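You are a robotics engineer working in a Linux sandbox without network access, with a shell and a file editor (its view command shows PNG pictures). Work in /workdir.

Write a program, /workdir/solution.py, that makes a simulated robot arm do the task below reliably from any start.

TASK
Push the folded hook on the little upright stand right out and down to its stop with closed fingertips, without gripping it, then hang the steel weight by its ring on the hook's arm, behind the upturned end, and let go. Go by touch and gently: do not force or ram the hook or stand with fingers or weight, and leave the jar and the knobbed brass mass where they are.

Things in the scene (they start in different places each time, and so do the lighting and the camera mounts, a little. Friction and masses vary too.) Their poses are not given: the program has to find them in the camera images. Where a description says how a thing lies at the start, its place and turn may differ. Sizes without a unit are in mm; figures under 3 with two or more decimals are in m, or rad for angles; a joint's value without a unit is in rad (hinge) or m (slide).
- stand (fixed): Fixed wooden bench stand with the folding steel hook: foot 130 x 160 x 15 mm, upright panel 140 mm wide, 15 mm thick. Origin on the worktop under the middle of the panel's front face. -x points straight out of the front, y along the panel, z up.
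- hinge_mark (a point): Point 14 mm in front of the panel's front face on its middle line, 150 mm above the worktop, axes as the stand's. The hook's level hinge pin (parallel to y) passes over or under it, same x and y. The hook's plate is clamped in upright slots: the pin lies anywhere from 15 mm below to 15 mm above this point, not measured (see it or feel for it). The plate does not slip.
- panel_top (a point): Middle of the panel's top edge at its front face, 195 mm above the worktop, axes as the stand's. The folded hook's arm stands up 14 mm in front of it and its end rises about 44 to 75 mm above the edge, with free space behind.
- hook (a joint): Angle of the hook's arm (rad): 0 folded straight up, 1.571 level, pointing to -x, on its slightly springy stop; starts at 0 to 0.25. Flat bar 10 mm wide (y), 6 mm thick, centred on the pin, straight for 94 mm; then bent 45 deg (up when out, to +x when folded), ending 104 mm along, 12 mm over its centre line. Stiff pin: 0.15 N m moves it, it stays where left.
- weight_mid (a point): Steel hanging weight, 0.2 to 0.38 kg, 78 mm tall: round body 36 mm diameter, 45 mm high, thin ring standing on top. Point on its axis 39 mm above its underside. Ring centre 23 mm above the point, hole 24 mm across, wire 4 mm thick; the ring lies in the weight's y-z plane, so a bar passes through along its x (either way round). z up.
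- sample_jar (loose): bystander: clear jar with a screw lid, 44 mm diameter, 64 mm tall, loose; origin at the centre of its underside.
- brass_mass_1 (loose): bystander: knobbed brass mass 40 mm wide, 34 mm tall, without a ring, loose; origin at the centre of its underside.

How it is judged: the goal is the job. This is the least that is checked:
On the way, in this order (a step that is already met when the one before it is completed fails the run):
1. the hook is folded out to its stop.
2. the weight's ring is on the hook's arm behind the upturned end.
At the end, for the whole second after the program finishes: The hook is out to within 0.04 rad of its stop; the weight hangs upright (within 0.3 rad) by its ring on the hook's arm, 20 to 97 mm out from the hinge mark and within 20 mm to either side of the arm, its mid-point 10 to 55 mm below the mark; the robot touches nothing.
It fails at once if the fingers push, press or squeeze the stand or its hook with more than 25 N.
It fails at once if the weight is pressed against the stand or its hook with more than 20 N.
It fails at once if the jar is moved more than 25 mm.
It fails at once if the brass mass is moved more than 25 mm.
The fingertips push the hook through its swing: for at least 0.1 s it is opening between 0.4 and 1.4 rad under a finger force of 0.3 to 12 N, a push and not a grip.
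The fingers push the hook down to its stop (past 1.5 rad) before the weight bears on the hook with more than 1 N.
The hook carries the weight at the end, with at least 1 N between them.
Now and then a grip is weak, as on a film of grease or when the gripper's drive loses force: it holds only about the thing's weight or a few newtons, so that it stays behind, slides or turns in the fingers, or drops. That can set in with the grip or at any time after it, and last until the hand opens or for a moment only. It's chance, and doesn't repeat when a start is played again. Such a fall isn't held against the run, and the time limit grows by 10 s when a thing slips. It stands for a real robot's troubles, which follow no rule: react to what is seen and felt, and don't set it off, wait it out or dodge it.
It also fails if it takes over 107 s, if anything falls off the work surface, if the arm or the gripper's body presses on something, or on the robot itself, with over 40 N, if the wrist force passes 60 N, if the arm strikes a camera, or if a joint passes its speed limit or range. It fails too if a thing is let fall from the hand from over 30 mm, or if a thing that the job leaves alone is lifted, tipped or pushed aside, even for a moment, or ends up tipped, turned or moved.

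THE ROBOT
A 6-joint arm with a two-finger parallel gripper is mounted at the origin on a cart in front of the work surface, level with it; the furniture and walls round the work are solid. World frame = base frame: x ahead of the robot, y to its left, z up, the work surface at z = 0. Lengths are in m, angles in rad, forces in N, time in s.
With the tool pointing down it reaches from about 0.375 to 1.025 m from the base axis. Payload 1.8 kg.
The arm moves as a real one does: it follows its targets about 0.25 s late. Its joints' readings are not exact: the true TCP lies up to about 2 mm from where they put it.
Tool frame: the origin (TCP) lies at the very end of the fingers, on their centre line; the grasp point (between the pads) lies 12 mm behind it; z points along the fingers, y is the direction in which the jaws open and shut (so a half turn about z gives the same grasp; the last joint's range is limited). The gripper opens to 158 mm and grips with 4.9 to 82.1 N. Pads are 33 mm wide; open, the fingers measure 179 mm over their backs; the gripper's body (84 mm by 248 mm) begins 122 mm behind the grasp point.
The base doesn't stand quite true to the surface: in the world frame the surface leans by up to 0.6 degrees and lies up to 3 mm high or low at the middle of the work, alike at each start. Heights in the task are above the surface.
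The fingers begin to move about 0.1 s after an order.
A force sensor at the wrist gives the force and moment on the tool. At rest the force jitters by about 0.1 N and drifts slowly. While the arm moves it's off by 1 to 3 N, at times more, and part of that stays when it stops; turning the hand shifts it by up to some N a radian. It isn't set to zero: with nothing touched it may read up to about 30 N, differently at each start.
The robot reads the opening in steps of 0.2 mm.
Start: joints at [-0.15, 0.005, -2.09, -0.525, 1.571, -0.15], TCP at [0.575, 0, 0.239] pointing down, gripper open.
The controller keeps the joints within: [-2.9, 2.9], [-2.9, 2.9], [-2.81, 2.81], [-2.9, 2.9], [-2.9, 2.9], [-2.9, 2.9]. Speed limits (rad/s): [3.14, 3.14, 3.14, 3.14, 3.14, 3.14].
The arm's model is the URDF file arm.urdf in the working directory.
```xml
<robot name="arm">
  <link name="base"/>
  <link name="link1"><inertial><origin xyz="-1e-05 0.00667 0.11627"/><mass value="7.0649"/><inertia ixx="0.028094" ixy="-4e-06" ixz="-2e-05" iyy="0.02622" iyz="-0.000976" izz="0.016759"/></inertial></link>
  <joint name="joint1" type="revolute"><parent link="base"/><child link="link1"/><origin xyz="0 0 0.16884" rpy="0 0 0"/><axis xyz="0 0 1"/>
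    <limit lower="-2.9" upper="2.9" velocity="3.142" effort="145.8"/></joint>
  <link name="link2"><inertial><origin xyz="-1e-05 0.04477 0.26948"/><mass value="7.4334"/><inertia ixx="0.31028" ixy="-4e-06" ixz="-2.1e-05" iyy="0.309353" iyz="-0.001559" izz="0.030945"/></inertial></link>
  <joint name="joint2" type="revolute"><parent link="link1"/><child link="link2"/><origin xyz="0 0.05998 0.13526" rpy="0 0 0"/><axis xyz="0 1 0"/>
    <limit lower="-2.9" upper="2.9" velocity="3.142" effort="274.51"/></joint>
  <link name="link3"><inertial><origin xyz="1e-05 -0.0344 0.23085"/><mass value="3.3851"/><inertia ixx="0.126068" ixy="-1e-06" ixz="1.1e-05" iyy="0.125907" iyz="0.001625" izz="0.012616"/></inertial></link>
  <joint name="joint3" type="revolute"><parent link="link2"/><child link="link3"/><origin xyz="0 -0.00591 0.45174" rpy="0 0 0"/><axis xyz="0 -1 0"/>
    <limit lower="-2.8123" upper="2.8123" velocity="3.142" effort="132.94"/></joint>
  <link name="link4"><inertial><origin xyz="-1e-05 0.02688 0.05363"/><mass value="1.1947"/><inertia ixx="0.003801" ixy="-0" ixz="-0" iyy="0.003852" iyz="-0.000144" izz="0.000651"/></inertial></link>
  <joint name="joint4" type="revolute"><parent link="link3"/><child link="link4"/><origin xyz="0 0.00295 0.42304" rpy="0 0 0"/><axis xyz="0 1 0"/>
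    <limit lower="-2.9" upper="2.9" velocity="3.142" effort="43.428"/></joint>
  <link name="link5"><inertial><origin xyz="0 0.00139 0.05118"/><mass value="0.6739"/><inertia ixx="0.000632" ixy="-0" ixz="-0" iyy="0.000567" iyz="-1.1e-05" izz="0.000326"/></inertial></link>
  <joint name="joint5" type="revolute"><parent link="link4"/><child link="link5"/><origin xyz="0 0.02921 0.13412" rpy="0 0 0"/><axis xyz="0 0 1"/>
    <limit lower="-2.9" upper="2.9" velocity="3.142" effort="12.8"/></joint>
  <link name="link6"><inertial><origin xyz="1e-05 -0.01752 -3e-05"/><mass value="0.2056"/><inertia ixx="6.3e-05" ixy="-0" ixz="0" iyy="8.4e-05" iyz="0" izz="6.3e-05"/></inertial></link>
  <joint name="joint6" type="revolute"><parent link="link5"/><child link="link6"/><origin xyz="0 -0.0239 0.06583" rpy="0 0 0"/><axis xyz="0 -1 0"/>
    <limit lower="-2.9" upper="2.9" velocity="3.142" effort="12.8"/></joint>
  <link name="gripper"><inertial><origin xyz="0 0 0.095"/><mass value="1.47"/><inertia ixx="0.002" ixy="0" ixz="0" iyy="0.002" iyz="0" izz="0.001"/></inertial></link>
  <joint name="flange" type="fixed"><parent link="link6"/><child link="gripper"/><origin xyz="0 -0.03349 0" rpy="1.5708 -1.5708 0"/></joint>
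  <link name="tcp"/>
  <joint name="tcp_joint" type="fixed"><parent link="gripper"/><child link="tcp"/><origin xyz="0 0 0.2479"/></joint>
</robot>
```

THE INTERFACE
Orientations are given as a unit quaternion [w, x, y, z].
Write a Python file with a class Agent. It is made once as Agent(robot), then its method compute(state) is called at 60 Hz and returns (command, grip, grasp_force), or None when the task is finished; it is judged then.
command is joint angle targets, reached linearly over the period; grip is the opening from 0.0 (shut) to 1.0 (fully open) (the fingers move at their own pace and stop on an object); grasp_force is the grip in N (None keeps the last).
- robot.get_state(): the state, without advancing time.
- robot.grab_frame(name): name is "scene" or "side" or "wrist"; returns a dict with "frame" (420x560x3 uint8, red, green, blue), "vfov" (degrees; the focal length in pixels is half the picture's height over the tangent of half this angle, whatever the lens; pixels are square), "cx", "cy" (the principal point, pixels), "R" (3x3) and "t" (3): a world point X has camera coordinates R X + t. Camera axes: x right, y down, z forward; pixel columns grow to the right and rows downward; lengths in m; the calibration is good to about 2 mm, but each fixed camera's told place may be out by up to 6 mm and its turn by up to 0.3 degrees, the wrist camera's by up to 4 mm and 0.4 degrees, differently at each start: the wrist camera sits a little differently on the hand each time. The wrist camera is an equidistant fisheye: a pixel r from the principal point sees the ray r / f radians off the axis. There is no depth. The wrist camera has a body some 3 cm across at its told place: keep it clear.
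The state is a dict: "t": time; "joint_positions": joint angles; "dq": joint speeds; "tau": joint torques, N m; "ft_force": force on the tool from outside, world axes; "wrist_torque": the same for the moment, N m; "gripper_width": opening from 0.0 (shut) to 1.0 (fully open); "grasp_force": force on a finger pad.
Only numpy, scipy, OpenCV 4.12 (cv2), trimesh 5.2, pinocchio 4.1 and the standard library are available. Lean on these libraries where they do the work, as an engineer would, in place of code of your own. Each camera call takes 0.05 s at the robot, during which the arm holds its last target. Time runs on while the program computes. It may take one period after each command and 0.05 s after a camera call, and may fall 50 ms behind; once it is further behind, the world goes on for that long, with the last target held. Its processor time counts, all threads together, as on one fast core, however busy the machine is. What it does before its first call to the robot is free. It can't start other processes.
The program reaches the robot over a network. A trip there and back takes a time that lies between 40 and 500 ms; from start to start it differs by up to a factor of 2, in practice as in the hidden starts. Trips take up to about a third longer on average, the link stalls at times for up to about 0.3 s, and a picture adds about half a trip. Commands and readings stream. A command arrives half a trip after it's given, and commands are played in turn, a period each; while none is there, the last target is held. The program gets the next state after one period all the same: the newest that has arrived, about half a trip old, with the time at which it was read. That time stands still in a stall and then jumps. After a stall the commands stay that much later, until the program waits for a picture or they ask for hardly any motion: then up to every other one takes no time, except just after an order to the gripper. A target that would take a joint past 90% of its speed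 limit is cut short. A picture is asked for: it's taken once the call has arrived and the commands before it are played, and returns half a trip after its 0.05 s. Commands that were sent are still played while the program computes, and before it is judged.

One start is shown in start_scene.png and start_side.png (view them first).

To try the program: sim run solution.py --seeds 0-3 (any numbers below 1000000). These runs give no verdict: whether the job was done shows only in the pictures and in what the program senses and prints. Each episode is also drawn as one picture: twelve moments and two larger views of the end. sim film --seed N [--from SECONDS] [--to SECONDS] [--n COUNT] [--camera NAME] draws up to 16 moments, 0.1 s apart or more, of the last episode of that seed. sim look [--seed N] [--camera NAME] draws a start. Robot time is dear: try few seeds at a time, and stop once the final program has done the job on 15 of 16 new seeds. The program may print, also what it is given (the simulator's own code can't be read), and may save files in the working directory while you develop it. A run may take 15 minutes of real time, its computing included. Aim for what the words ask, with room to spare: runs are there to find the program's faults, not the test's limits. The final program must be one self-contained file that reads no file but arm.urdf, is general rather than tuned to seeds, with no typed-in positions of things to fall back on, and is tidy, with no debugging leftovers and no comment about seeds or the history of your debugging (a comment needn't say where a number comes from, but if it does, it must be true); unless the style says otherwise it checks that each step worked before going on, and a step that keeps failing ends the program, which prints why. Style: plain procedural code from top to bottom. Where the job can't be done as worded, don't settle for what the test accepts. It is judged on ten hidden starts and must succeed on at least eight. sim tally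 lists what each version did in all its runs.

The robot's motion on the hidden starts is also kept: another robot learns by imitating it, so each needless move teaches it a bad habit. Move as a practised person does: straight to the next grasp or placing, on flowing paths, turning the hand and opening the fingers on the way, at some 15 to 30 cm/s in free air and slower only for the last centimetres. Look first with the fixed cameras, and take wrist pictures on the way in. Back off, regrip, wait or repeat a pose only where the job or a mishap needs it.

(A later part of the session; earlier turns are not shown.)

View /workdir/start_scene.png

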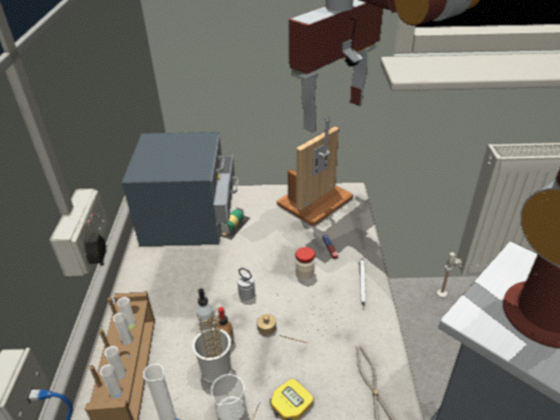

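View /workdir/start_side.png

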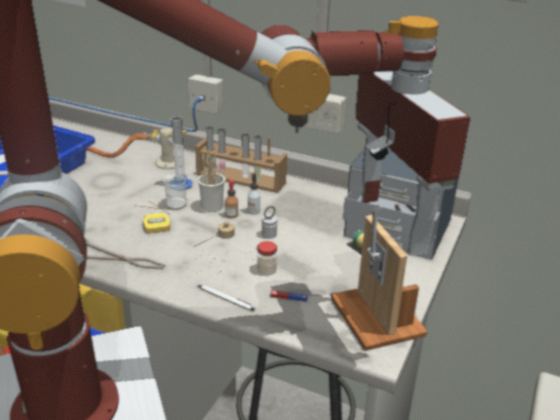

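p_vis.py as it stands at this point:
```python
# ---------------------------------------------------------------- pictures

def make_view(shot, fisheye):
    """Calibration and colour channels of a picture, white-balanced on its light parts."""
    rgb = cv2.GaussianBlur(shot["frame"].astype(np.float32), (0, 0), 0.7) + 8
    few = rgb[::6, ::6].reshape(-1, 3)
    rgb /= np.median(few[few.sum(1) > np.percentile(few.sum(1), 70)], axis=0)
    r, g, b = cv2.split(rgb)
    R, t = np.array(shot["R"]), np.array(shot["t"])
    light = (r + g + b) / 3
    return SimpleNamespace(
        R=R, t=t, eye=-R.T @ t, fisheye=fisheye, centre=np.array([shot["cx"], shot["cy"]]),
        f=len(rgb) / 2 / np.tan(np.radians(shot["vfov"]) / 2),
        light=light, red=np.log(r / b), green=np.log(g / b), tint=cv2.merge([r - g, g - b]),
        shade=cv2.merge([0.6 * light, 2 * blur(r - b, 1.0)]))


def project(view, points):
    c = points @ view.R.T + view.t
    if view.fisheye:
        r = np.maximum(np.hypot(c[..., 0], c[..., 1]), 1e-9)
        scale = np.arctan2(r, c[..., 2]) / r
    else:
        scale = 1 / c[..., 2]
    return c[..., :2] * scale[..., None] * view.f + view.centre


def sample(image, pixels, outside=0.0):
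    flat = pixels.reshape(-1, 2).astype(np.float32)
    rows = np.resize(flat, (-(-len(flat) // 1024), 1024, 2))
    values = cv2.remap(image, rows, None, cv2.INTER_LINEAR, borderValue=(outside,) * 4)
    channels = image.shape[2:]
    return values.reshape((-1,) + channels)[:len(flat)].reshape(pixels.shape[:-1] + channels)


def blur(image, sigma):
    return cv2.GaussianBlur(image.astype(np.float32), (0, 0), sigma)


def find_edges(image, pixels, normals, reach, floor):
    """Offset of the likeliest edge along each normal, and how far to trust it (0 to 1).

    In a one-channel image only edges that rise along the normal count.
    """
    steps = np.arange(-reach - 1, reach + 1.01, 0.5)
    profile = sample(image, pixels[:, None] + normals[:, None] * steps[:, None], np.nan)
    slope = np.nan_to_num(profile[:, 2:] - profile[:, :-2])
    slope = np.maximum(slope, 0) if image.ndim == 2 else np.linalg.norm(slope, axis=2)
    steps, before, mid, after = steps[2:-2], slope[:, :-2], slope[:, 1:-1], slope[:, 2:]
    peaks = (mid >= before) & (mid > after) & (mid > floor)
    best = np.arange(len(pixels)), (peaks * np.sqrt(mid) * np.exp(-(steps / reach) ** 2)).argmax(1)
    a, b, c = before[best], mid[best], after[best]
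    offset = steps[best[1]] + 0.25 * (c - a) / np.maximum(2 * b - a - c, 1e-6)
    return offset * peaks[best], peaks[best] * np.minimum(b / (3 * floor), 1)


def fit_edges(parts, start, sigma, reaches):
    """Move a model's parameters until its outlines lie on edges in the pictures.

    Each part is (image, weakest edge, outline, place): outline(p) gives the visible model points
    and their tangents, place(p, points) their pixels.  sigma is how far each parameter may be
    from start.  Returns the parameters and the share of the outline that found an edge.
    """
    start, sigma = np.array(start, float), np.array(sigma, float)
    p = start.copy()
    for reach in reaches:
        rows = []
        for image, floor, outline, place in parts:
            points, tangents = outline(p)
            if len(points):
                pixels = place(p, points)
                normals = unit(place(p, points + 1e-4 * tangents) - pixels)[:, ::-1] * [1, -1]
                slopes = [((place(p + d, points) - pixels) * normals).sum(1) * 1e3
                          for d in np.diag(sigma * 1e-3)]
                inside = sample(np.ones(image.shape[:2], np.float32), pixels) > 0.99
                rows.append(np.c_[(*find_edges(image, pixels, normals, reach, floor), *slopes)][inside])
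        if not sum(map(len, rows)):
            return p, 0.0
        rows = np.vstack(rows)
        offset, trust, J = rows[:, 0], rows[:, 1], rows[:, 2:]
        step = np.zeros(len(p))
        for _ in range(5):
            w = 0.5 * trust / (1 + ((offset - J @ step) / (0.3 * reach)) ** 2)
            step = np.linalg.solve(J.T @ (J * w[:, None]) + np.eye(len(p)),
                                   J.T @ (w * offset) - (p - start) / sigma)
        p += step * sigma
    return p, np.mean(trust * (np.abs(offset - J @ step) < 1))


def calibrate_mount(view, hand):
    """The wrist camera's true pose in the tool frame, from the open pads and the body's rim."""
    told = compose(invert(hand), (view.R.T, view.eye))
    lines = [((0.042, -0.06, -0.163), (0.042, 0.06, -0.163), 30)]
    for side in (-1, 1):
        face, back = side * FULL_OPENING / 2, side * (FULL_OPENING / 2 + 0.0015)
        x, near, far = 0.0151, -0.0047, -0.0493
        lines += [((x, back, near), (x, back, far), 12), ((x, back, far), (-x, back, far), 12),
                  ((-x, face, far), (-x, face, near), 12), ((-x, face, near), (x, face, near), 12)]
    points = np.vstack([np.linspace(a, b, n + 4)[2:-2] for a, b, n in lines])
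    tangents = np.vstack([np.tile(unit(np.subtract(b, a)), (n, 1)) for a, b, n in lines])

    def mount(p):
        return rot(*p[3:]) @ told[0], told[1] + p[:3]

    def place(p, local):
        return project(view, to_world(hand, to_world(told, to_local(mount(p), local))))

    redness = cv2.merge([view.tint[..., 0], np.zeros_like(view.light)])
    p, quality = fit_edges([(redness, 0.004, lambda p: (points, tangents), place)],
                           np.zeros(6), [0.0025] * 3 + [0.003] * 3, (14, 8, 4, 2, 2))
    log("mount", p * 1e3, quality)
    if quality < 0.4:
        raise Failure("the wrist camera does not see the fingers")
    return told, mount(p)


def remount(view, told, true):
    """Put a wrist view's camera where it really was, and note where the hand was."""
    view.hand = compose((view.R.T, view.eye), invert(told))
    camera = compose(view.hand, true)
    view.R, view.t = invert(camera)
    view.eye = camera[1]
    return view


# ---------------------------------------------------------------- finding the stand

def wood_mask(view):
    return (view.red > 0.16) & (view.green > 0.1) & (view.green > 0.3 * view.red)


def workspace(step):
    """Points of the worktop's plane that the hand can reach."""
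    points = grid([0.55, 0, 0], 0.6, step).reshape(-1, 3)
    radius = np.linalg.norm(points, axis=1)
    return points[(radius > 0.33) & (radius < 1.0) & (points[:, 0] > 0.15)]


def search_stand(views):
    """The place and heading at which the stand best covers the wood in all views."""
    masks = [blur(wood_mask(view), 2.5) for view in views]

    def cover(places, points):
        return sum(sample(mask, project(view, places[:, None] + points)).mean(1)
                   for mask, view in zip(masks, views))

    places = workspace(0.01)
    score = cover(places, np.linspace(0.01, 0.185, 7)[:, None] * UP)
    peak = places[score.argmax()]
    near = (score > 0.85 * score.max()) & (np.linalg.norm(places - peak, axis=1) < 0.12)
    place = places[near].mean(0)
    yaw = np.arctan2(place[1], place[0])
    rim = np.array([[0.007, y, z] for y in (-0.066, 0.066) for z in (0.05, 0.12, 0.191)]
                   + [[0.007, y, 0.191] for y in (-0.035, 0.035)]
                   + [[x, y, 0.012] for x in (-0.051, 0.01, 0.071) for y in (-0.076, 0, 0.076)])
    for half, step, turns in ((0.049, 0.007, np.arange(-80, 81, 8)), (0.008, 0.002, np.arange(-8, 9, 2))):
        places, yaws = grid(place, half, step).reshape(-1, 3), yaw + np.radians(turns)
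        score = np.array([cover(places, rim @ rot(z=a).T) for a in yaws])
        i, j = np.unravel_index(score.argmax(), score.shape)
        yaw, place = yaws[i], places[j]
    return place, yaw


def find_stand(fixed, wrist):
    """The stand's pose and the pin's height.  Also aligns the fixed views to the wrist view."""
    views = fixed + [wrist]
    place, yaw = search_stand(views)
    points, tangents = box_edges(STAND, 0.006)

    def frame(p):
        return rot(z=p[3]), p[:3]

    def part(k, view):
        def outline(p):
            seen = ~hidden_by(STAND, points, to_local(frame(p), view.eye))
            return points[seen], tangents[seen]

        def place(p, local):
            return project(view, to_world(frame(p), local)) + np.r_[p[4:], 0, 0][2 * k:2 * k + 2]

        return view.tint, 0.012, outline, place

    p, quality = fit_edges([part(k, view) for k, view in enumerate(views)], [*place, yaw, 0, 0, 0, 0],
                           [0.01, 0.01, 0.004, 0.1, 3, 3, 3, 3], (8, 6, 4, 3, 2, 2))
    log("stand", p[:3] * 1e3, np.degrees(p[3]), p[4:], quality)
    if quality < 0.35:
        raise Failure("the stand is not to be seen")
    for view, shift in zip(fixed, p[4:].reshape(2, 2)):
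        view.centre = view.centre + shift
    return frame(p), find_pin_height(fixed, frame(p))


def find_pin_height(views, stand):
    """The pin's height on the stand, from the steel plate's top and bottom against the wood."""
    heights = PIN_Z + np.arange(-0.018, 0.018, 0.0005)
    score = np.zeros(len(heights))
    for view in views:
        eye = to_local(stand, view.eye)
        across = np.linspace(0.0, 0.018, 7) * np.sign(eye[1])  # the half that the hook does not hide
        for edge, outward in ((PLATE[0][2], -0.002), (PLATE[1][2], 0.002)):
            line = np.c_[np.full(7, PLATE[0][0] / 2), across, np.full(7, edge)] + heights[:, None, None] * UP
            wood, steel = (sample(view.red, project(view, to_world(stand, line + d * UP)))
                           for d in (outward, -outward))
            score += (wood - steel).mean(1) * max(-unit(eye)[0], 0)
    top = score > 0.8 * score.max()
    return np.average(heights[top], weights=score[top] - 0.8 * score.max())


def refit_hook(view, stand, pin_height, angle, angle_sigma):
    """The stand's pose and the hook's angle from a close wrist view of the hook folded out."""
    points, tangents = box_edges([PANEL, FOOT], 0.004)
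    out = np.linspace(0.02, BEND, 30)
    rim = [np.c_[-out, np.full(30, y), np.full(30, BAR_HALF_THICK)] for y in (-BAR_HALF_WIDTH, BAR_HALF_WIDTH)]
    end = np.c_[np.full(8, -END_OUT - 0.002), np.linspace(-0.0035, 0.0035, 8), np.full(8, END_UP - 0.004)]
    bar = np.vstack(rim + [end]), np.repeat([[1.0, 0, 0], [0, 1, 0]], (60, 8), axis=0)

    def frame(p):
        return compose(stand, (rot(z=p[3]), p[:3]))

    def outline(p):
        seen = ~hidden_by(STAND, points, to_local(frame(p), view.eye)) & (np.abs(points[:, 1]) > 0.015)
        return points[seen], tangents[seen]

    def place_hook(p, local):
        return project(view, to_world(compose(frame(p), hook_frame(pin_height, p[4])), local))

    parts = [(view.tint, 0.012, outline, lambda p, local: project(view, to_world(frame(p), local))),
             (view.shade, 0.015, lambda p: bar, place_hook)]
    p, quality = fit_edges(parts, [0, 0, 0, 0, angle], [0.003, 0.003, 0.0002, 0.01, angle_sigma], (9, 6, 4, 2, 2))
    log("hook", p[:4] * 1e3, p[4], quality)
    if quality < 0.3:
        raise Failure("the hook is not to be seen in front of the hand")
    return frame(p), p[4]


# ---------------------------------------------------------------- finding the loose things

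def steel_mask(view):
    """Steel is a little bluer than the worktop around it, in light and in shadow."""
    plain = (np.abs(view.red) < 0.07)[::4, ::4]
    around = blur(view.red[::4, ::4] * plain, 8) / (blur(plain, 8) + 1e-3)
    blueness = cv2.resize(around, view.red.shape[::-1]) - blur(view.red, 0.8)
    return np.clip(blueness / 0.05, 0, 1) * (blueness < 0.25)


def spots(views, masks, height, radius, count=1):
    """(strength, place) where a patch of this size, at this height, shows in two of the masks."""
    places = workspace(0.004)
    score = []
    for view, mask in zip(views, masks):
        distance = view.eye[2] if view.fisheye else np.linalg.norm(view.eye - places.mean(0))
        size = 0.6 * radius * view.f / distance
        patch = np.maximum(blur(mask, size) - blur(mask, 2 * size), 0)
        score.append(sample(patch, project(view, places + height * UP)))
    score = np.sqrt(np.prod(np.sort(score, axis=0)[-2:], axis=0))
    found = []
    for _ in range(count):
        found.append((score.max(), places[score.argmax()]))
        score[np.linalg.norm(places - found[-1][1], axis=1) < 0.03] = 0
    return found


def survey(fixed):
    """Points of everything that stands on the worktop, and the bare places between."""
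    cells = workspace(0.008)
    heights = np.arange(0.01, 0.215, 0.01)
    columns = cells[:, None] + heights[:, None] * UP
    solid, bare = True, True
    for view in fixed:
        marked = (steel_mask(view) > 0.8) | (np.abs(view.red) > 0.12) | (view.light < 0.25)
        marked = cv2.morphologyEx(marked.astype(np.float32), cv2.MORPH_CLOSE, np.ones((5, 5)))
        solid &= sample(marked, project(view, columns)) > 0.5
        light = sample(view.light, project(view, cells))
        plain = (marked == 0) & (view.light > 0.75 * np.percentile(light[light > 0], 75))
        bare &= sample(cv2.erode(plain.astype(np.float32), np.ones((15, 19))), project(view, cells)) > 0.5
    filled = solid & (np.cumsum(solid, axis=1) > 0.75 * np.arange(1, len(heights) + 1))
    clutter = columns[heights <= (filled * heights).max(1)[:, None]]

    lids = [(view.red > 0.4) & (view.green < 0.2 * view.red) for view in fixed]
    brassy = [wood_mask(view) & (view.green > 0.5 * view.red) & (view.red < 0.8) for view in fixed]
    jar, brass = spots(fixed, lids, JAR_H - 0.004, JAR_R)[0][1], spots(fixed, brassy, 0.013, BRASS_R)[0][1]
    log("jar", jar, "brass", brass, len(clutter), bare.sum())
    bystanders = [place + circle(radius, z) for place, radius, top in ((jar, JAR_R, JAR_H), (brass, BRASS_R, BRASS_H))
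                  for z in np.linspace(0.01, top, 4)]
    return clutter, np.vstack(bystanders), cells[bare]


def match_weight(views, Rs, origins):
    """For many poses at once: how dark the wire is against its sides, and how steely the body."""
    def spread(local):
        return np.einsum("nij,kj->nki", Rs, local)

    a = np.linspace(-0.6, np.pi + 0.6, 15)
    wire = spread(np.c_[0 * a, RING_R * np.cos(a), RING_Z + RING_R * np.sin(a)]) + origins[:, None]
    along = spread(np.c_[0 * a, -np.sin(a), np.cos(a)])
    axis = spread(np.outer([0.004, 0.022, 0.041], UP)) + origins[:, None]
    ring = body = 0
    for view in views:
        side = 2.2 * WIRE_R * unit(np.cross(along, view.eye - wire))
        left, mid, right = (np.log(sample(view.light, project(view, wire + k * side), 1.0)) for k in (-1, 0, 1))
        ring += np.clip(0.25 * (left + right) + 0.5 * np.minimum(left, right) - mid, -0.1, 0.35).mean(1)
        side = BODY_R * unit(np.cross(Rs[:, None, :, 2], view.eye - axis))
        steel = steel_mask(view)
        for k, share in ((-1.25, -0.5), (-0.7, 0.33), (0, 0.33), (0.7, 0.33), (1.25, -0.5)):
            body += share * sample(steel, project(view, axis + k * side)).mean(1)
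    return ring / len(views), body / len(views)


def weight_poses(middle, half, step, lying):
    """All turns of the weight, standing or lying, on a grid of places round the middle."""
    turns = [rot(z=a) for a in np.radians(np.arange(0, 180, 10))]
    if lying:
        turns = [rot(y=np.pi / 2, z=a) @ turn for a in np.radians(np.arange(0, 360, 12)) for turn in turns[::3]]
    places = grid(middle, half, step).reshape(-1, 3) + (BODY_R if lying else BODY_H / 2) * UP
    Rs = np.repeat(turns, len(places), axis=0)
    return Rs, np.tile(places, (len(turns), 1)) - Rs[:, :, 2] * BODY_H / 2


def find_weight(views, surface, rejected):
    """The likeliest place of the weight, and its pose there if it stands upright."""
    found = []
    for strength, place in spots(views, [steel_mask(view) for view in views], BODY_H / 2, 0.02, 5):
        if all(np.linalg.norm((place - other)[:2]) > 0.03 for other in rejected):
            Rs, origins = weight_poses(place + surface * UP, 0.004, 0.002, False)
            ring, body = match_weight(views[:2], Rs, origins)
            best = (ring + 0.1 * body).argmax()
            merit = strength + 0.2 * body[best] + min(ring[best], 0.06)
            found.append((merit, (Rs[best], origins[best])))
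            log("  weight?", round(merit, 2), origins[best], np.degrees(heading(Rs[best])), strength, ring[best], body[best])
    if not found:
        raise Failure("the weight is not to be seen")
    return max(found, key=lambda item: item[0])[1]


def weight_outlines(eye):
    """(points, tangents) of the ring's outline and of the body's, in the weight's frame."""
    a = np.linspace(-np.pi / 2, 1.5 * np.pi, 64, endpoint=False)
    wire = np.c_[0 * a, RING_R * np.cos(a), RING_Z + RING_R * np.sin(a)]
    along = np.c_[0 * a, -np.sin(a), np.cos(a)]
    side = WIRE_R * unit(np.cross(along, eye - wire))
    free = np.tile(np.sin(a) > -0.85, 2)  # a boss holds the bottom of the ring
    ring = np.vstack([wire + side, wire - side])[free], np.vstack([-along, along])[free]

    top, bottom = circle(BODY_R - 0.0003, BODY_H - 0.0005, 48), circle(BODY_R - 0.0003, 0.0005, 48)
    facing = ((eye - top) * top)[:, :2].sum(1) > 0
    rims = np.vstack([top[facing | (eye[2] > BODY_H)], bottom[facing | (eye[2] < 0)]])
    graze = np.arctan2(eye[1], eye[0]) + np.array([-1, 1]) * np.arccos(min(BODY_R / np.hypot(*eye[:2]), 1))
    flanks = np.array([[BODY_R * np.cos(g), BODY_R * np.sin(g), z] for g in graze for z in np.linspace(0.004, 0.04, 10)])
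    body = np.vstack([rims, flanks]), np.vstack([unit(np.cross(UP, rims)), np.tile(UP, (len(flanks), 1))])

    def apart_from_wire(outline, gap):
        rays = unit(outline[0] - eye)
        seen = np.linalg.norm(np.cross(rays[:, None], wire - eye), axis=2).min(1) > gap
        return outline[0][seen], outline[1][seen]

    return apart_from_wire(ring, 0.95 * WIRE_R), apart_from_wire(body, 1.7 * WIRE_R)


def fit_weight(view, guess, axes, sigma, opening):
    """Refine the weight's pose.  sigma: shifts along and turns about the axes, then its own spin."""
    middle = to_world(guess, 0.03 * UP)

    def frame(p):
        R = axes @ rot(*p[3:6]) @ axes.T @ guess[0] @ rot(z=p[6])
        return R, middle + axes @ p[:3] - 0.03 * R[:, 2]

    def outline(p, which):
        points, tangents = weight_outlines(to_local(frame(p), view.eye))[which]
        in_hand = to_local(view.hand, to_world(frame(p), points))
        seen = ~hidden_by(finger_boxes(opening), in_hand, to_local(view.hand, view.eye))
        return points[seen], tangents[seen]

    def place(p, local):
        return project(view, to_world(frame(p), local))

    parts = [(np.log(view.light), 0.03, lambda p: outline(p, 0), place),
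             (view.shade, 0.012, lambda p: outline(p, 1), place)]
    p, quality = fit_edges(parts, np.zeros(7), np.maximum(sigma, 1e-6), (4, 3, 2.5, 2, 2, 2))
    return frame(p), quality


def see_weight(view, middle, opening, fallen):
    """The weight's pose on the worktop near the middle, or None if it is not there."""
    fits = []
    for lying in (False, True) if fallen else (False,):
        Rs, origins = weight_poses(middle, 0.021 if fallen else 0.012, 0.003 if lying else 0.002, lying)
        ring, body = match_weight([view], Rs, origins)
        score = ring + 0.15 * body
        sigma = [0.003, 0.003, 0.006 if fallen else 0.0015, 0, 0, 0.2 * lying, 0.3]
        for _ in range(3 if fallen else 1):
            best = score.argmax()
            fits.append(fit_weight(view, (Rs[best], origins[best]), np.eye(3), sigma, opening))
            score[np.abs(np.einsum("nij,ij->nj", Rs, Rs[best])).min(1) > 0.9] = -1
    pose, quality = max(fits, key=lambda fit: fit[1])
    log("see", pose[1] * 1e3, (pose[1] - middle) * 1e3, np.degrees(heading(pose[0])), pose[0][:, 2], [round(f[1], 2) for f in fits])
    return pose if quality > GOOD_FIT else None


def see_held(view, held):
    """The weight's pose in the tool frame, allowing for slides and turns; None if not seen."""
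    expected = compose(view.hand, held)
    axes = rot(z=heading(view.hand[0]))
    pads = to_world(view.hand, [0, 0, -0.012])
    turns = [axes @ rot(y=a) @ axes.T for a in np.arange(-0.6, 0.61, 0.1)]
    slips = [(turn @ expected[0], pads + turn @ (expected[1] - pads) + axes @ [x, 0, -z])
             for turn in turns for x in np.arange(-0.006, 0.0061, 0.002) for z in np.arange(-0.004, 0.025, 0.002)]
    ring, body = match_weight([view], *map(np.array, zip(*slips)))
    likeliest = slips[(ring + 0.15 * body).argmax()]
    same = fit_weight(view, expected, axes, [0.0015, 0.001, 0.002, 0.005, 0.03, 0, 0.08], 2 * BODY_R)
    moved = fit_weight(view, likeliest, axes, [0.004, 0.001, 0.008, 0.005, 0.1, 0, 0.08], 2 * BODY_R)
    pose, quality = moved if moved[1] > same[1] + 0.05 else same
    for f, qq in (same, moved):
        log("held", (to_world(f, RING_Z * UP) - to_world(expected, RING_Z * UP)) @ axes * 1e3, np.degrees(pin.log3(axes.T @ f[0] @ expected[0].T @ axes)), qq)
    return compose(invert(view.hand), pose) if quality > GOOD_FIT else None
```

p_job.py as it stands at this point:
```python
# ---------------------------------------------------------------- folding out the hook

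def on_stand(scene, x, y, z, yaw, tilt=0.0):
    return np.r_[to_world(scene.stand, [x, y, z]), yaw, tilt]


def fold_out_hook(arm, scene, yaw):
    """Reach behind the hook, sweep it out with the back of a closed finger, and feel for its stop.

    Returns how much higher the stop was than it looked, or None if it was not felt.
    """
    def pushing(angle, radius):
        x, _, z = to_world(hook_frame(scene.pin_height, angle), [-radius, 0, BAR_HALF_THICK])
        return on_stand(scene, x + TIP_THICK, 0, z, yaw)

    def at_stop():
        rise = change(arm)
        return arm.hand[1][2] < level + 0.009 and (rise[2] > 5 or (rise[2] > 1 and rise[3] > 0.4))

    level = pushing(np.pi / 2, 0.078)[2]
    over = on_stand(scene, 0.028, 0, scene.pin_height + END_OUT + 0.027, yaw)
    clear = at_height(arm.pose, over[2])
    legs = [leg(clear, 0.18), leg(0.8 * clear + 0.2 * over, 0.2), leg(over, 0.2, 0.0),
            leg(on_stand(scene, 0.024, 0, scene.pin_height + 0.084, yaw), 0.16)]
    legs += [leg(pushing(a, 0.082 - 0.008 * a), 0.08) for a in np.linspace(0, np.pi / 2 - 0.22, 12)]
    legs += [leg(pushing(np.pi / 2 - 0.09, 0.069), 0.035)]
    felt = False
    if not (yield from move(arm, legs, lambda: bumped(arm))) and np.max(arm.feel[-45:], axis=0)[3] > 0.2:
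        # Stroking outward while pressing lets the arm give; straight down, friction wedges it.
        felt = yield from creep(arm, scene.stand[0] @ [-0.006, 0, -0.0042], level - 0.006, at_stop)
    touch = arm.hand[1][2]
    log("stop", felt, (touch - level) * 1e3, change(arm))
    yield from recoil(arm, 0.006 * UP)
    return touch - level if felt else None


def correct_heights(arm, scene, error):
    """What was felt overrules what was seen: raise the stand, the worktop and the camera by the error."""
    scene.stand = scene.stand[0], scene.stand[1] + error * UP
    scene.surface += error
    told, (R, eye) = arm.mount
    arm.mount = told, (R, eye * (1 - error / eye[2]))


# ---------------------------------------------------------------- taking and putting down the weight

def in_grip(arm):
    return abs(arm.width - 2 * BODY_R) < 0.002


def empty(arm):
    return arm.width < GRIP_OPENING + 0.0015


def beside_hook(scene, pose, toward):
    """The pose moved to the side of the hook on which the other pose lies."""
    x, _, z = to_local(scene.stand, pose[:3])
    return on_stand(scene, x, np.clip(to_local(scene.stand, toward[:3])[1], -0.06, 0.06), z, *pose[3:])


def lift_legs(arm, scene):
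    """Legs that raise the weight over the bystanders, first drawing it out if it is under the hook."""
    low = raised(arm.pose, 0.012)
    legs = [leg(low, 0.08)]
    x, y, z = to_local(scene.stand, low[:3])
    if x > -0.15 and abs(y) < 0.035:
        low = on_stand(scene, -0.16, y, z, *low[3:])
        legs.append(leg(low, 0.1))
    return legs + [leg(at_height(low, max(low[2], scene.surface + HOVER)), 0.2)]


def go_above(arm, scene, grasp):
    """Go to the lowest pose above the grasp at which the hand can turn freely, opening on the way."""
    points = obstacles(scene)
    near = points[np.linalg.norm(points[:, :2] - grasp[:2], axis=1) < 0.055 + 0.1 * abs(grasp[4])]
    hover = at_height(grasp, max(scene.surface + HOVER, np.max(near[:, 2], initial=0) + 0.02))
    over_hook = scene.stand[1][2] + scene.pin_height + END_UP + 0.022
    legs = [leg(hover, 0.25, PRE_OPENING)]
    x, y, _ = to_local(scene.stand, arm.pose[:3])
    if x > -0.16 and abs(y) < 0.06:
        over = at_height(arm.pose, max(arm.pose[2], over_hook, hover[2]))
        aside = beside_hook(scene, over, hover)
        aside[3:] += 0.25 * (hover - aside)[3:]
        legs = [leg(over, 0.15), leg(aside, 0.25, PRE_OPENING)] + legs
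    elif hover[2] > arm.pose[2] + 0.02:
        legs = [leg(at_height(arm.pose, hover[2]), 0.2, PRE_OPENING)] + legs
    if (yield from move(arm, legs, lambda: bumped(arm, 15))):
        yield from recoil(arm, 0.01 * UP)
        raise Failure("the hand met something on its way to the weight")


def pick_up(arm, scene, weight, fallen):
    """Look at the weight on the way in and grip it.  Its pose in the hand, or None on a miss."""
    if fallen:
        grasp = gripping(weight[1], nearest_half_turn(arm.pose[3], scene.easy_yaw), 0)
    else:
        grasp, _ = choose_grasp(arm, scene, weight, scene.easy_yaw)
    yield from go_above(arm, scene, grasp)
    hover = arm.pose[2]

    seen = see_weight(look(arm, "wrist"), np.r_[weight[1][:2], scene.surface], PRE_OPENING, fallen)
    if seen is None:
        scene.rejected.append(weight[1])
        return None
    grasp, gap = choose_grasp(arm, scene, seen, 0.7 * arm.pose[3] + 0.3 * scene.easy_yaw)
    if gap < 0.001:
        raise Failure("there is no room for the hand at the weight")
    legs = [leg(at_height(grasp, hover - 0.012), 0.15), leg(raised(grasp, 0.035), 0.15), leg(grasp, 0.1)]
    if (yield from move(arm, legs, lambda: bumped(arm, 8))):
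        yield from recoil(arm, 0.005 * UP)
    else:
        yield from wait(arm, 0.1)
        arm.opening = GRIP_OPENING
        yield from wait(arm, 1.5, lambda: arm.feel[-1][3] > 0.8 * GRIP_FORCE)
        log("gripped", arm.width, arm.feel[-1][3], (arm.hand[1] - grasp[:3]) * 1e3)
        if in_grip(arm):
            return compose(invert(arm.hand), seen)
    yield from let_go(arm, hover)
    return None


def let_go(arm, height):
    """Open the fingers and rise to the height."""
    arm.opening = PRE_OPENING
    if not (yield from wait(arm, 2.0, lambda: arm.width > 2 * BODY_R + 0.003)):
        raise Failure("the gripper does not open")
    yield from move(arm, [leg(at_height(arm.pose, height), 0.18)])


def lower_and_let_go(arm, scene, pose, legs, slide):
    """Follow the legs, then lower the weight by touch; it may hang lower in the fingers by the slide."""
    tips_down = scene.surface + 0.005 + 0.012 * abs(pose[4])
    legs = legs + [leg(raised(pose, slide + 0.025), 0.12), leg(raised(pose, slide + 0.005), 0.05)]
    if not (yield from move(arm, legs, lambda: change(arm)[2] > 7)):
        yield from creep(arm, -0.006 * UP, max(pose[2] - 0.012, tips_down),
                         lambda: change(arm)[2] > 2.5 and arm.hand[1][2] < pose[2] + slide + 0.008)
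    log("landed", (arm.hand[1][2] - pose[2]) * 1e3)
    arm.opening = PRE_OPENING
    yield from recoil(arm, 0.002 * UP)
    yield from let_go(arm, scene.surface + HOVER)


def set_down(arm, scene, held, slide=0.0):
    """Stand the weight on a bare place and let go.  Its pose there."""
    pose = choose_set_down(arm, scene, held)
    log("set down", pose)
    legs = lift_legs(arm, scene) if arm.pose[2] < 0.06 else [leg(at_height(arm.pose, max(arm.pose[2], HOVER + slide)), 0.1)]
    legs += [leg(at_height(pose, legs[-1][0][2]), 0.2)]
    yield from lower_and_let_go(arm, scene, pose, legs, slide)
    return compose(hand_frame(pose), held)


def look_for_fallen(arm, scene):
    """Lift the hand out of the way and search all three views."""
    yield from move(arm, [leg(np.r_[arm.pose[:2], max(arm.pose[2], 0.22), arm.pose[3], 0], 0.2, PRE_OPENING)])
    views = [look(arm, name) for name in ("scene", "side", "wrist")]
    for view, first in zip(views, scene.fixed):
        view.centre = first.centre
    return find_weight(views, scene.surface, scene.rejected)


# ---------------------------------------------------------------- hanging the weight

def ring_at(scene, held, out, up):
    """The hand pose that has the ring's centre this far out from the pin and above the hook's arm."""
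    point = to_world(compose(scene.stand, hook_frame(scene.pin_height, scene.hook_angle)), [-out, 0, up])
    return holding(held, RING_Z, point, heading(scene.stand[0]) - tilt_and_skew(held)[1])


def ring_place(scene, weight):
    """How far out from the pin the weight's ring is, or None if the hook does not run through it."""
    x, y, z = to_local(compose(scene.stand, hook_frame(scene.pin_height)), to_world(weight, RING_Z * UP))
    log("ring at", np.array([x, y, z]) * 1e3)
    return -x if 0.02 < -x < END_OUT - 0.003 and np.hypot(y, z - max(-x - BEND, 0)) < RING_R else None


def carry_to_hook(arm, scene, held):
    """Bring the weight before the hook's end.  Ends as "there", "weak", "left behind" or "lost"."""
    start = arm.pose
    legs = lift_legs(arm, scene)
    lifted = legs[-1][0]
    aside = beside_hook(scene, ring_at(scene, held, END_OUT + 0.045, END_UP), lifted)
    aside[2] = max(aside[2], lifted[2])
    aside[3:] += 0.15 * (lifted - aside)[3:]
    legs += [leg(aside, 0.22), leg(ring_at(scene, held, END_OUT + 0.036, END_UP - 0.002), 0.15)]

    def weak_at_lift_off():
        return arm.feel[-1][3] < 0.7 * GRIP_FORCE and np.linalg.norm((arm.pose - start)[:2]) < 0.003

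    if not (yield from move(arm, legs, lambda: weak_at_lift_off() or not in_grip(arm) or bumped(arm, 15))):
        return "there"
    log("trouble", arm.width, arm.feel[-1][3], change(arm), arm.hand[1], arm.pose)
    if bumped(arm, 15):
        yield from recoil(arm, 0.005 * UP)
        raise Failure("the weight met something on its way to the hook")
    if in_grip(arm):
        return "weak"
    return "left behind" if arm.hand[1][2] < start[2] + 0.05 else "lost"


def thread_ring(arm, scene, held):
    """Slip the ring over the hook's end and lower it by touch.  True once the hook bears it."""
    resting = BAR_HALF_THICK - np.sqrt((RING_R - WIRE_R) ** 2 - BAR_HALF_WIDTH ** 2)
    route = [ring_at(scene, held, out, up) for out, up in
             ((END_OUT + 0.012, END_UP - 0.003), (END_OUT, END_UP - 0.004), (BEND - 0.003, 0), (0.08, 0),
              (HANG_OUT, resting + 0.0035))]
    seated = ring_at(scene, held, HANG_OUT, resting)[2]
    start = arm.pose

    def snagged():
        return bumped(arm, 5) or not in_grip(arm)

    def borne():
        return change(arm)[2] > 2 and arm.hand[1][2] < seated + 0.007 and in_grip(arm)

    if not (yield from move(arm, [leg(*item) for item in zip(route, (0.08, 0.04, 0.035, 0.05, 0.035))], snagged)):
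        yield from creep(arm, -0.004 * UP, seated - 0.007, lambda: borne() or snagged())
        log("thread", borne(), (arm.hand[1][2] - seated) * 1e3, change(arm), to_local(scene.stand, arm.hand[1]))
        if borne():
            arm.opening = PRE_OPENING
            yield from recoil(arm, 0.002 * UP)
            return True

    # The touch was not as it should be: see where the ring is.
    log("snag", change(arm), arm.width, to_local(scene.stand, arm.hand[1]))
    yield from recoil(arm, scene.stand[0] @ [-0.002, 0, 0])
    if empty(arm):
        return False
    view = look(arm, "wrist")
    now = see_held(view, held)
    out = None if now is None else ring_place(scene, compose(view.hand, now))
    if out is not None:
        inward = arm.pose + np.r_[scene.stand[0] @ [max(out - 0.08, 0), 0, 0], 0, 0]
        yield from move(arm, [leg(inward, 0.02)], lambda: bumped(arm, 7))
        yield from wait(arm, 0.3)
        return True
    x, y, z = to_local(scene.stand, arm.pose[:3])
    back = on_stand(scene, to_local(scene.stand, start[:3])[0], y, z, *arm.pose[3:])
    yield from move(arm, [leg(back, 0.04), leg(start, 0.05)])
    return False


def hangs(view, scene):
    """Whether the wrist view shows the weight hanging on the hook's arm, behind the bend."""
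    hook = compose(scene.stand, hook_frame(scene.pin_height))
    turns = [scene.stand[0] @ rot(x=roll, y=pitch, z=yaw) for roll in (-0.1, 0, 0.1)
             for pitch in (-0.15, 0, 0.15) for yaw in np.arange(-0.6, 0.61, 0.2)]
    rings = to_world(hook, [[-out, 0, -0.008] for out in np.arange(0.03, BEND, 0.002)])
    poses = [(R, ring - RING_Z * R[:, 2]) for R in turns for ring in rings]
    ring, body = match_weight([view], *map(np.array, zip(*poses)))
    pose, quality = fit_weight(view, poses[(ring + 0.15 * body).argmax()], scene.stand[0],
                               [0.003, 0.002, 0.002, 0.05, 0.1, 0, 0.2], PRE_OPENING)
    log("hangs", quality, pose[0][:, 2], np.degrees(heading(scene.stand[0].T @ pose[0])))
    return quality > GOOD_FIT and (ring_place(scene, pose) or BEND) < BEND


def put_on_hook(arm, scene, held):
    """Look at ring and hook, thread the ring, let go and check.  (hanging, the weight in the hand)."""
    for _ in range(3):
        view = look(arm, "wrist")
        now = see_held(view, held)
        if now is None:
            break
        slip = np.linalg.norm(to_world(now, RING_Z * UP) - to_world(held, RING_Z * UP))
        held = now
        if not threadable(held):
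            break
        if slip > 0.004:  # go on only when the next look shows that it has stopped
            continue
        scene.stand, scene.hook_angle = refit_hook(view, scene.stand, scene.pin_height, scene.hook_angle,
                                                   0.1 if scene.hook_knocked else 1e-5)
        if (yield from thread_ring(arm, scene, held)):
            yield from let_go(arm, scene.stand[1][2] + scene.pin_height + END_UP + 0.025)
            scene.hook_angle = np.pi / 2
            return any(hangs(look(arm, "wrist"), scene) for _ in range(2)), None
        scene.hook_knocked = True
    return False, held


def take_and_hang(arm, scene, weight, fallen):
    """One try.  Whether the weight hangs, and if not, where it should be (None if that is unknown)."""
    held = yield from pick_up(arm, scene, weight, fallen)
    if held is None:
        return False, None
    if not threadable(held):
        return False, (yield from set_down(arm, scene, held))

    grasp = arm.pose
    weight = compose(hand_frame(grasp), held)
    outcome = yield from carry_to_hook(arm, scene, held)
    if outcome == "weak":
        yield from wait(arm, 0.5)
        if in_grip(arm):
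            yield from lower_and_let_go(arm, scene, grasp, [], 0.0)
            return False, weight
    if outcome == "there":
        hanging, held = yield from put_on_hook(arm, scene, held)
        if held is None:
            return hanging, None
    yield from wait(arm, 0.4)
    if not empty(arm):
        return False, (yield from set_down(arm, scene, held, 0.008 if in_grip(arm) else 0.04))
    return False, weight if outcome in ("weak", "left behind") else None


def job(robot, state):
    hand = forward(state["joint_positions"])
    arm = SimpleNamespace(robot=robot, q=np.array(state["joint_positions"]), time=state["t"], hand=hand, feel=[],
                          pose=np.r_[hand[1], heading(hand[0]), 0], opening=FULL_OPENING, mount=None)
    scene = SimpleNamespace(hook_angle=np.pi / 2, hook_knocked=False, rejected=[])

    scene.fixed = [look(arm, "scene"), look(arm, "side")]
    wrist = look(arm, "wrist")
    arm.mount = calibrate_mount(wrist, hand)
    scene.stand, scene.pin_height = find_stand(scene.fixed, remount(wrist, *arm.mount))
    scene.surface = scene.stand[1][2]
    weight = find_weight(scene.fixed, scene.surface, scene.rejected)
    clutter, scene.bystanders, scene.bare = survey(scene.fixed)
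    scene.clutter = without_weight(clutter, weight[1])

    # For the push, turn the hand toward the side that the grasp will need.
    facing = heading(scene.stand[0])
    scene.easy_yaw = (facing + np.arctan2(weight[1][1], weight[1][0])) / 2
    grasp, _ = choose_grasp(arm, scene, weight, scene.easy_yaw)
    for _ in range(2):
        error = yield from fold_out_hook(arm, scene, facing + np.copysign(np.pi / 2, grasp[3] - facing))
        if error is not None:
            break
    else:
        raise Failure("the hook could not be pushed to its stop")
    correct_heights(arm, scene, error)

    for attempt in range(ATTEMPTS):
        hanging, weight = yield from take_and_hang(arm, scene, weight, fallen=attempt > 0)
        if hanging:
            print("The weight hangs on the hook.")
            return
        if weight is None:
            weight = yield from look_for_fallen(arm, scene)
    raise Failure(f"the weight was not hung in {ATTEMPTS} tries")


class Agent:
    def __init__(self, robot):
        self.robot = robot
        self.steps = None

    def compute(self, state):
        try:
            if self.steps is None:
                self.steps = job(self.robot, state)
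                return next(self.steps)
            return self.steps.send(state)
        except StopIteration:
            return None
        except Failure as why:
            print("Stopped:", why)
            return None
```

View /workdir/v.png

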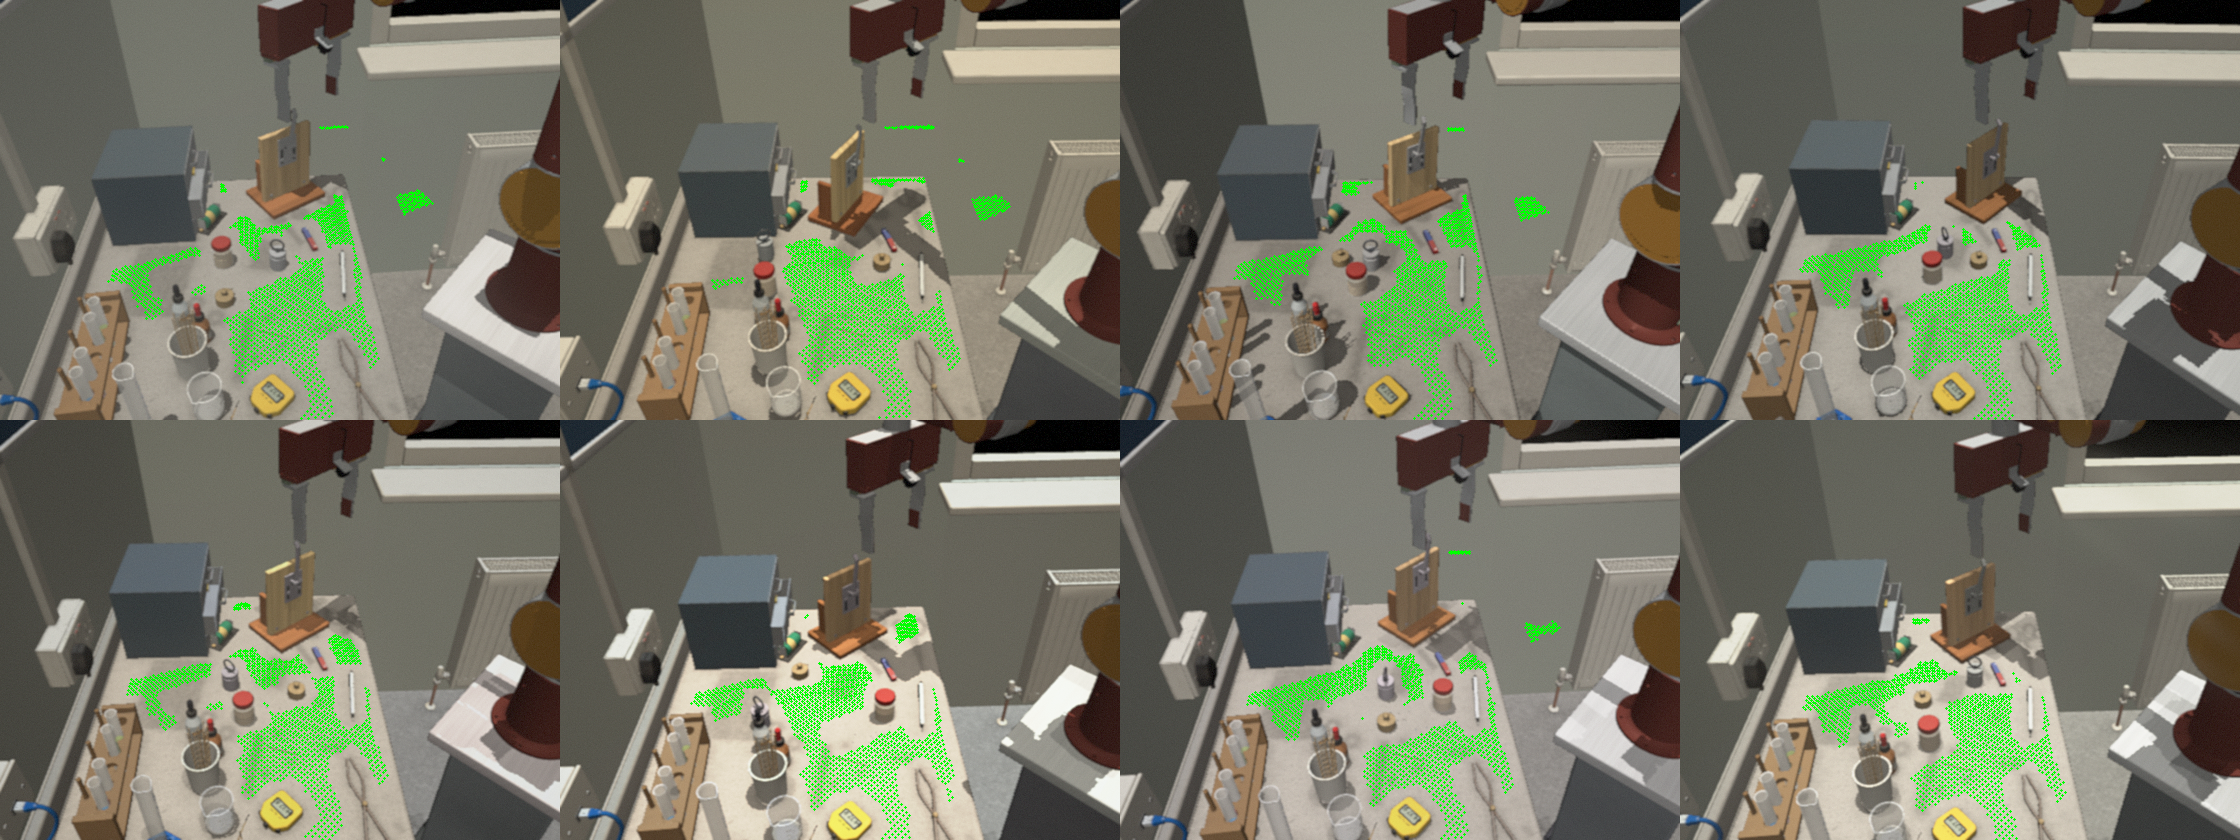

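```bash
cd /workdir; python3 - <<'E'
v=open('p_vis.py').read()
v=v.replace('''def survey(fixed):
    """Points of everything that stands on the worktop, and the bare places between."""''','''def survey(fixed, weight_place):
    """Points of the clutter, points of the jar and the brass mass, and bare places among them."""''')
v=v.replace('''    return clutter, np.vstack(bystanders), cells[bare]''','''    # The loose things stand well inside the worktop; further off, wall or floor may pass for it.
    bare &= np.linalg.norm(cells - (jar + brass + weight_place) / 3, axis=1) < 0.15
    bare &= np.linalg.norm(cells, axis=1) > 0.4
    return without_weight(clutter, weight_place), np.vstack(bystanders), cells[bare]''')
open('p_vis.py','w').write(v)
j=open('p_job.py').read()
j=j.replace('''    clutter, scene.bystanders, scene.bare = survey(scene.fixed)
    scene.clutter = without_weight(clutter, weight[1])
''','''    scene.clutter, scene.bystanders, scene.bare = survey(scene.fixed, weight[1])
''')
open('p_job.py','w').write(j)
E
cat > t14.py <<'E'
exec(open('lib.py').read())
import sys
ims=[]
for i in map(int,sys.argv[1:]):
    r,S,V=views(i); stand,pz=find_stand(V[:2],V[2]); e=logs(r,'stop')[0][2]/1e3
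    v=V[-2]; s,a=refit_hook(v,stand,pz,np.pi/2,1e-5); print(L[-1])
    im=cv2.resize((255*(S[-2][1]['frame']/255.)**.7).astype('u1'),None,fx=3,fy=3,interpolation=cv2.INTER_CUBIC)
    P=np.vstack([box_edges([PANEL,FOOT],.004)[0],to_world(hook_frame(pz),box_edges([((-.106,-.005,0),(0,.005,.003))],.006)[0])])
    P=P[~hidden_by(STAND,P,to_local(s,v.eye))]
    for u in project(v,to_world(s,P)): cv2.circle(im,tuple(np.int32(u*3+1.5)),1,(0,255,0),-1)
    ims.append(im[:900,380:1250])
cv2.imwrite('v.png',np.hstack(ims)[...,::-1])
E
python3 t14.py 15 11
```

View /workdir/v.png

```text
('hook', array([ 1.87, -1.39, -0.05,  3.01]), np.float64(1.5707963274043026), np.float64(0.49008821795563406))
('hook', array([  0.78,  -1.57,  -0.14, -12.  ]), np.float64(1.5707963309466153), np.float64(0.6304282271018748))
```

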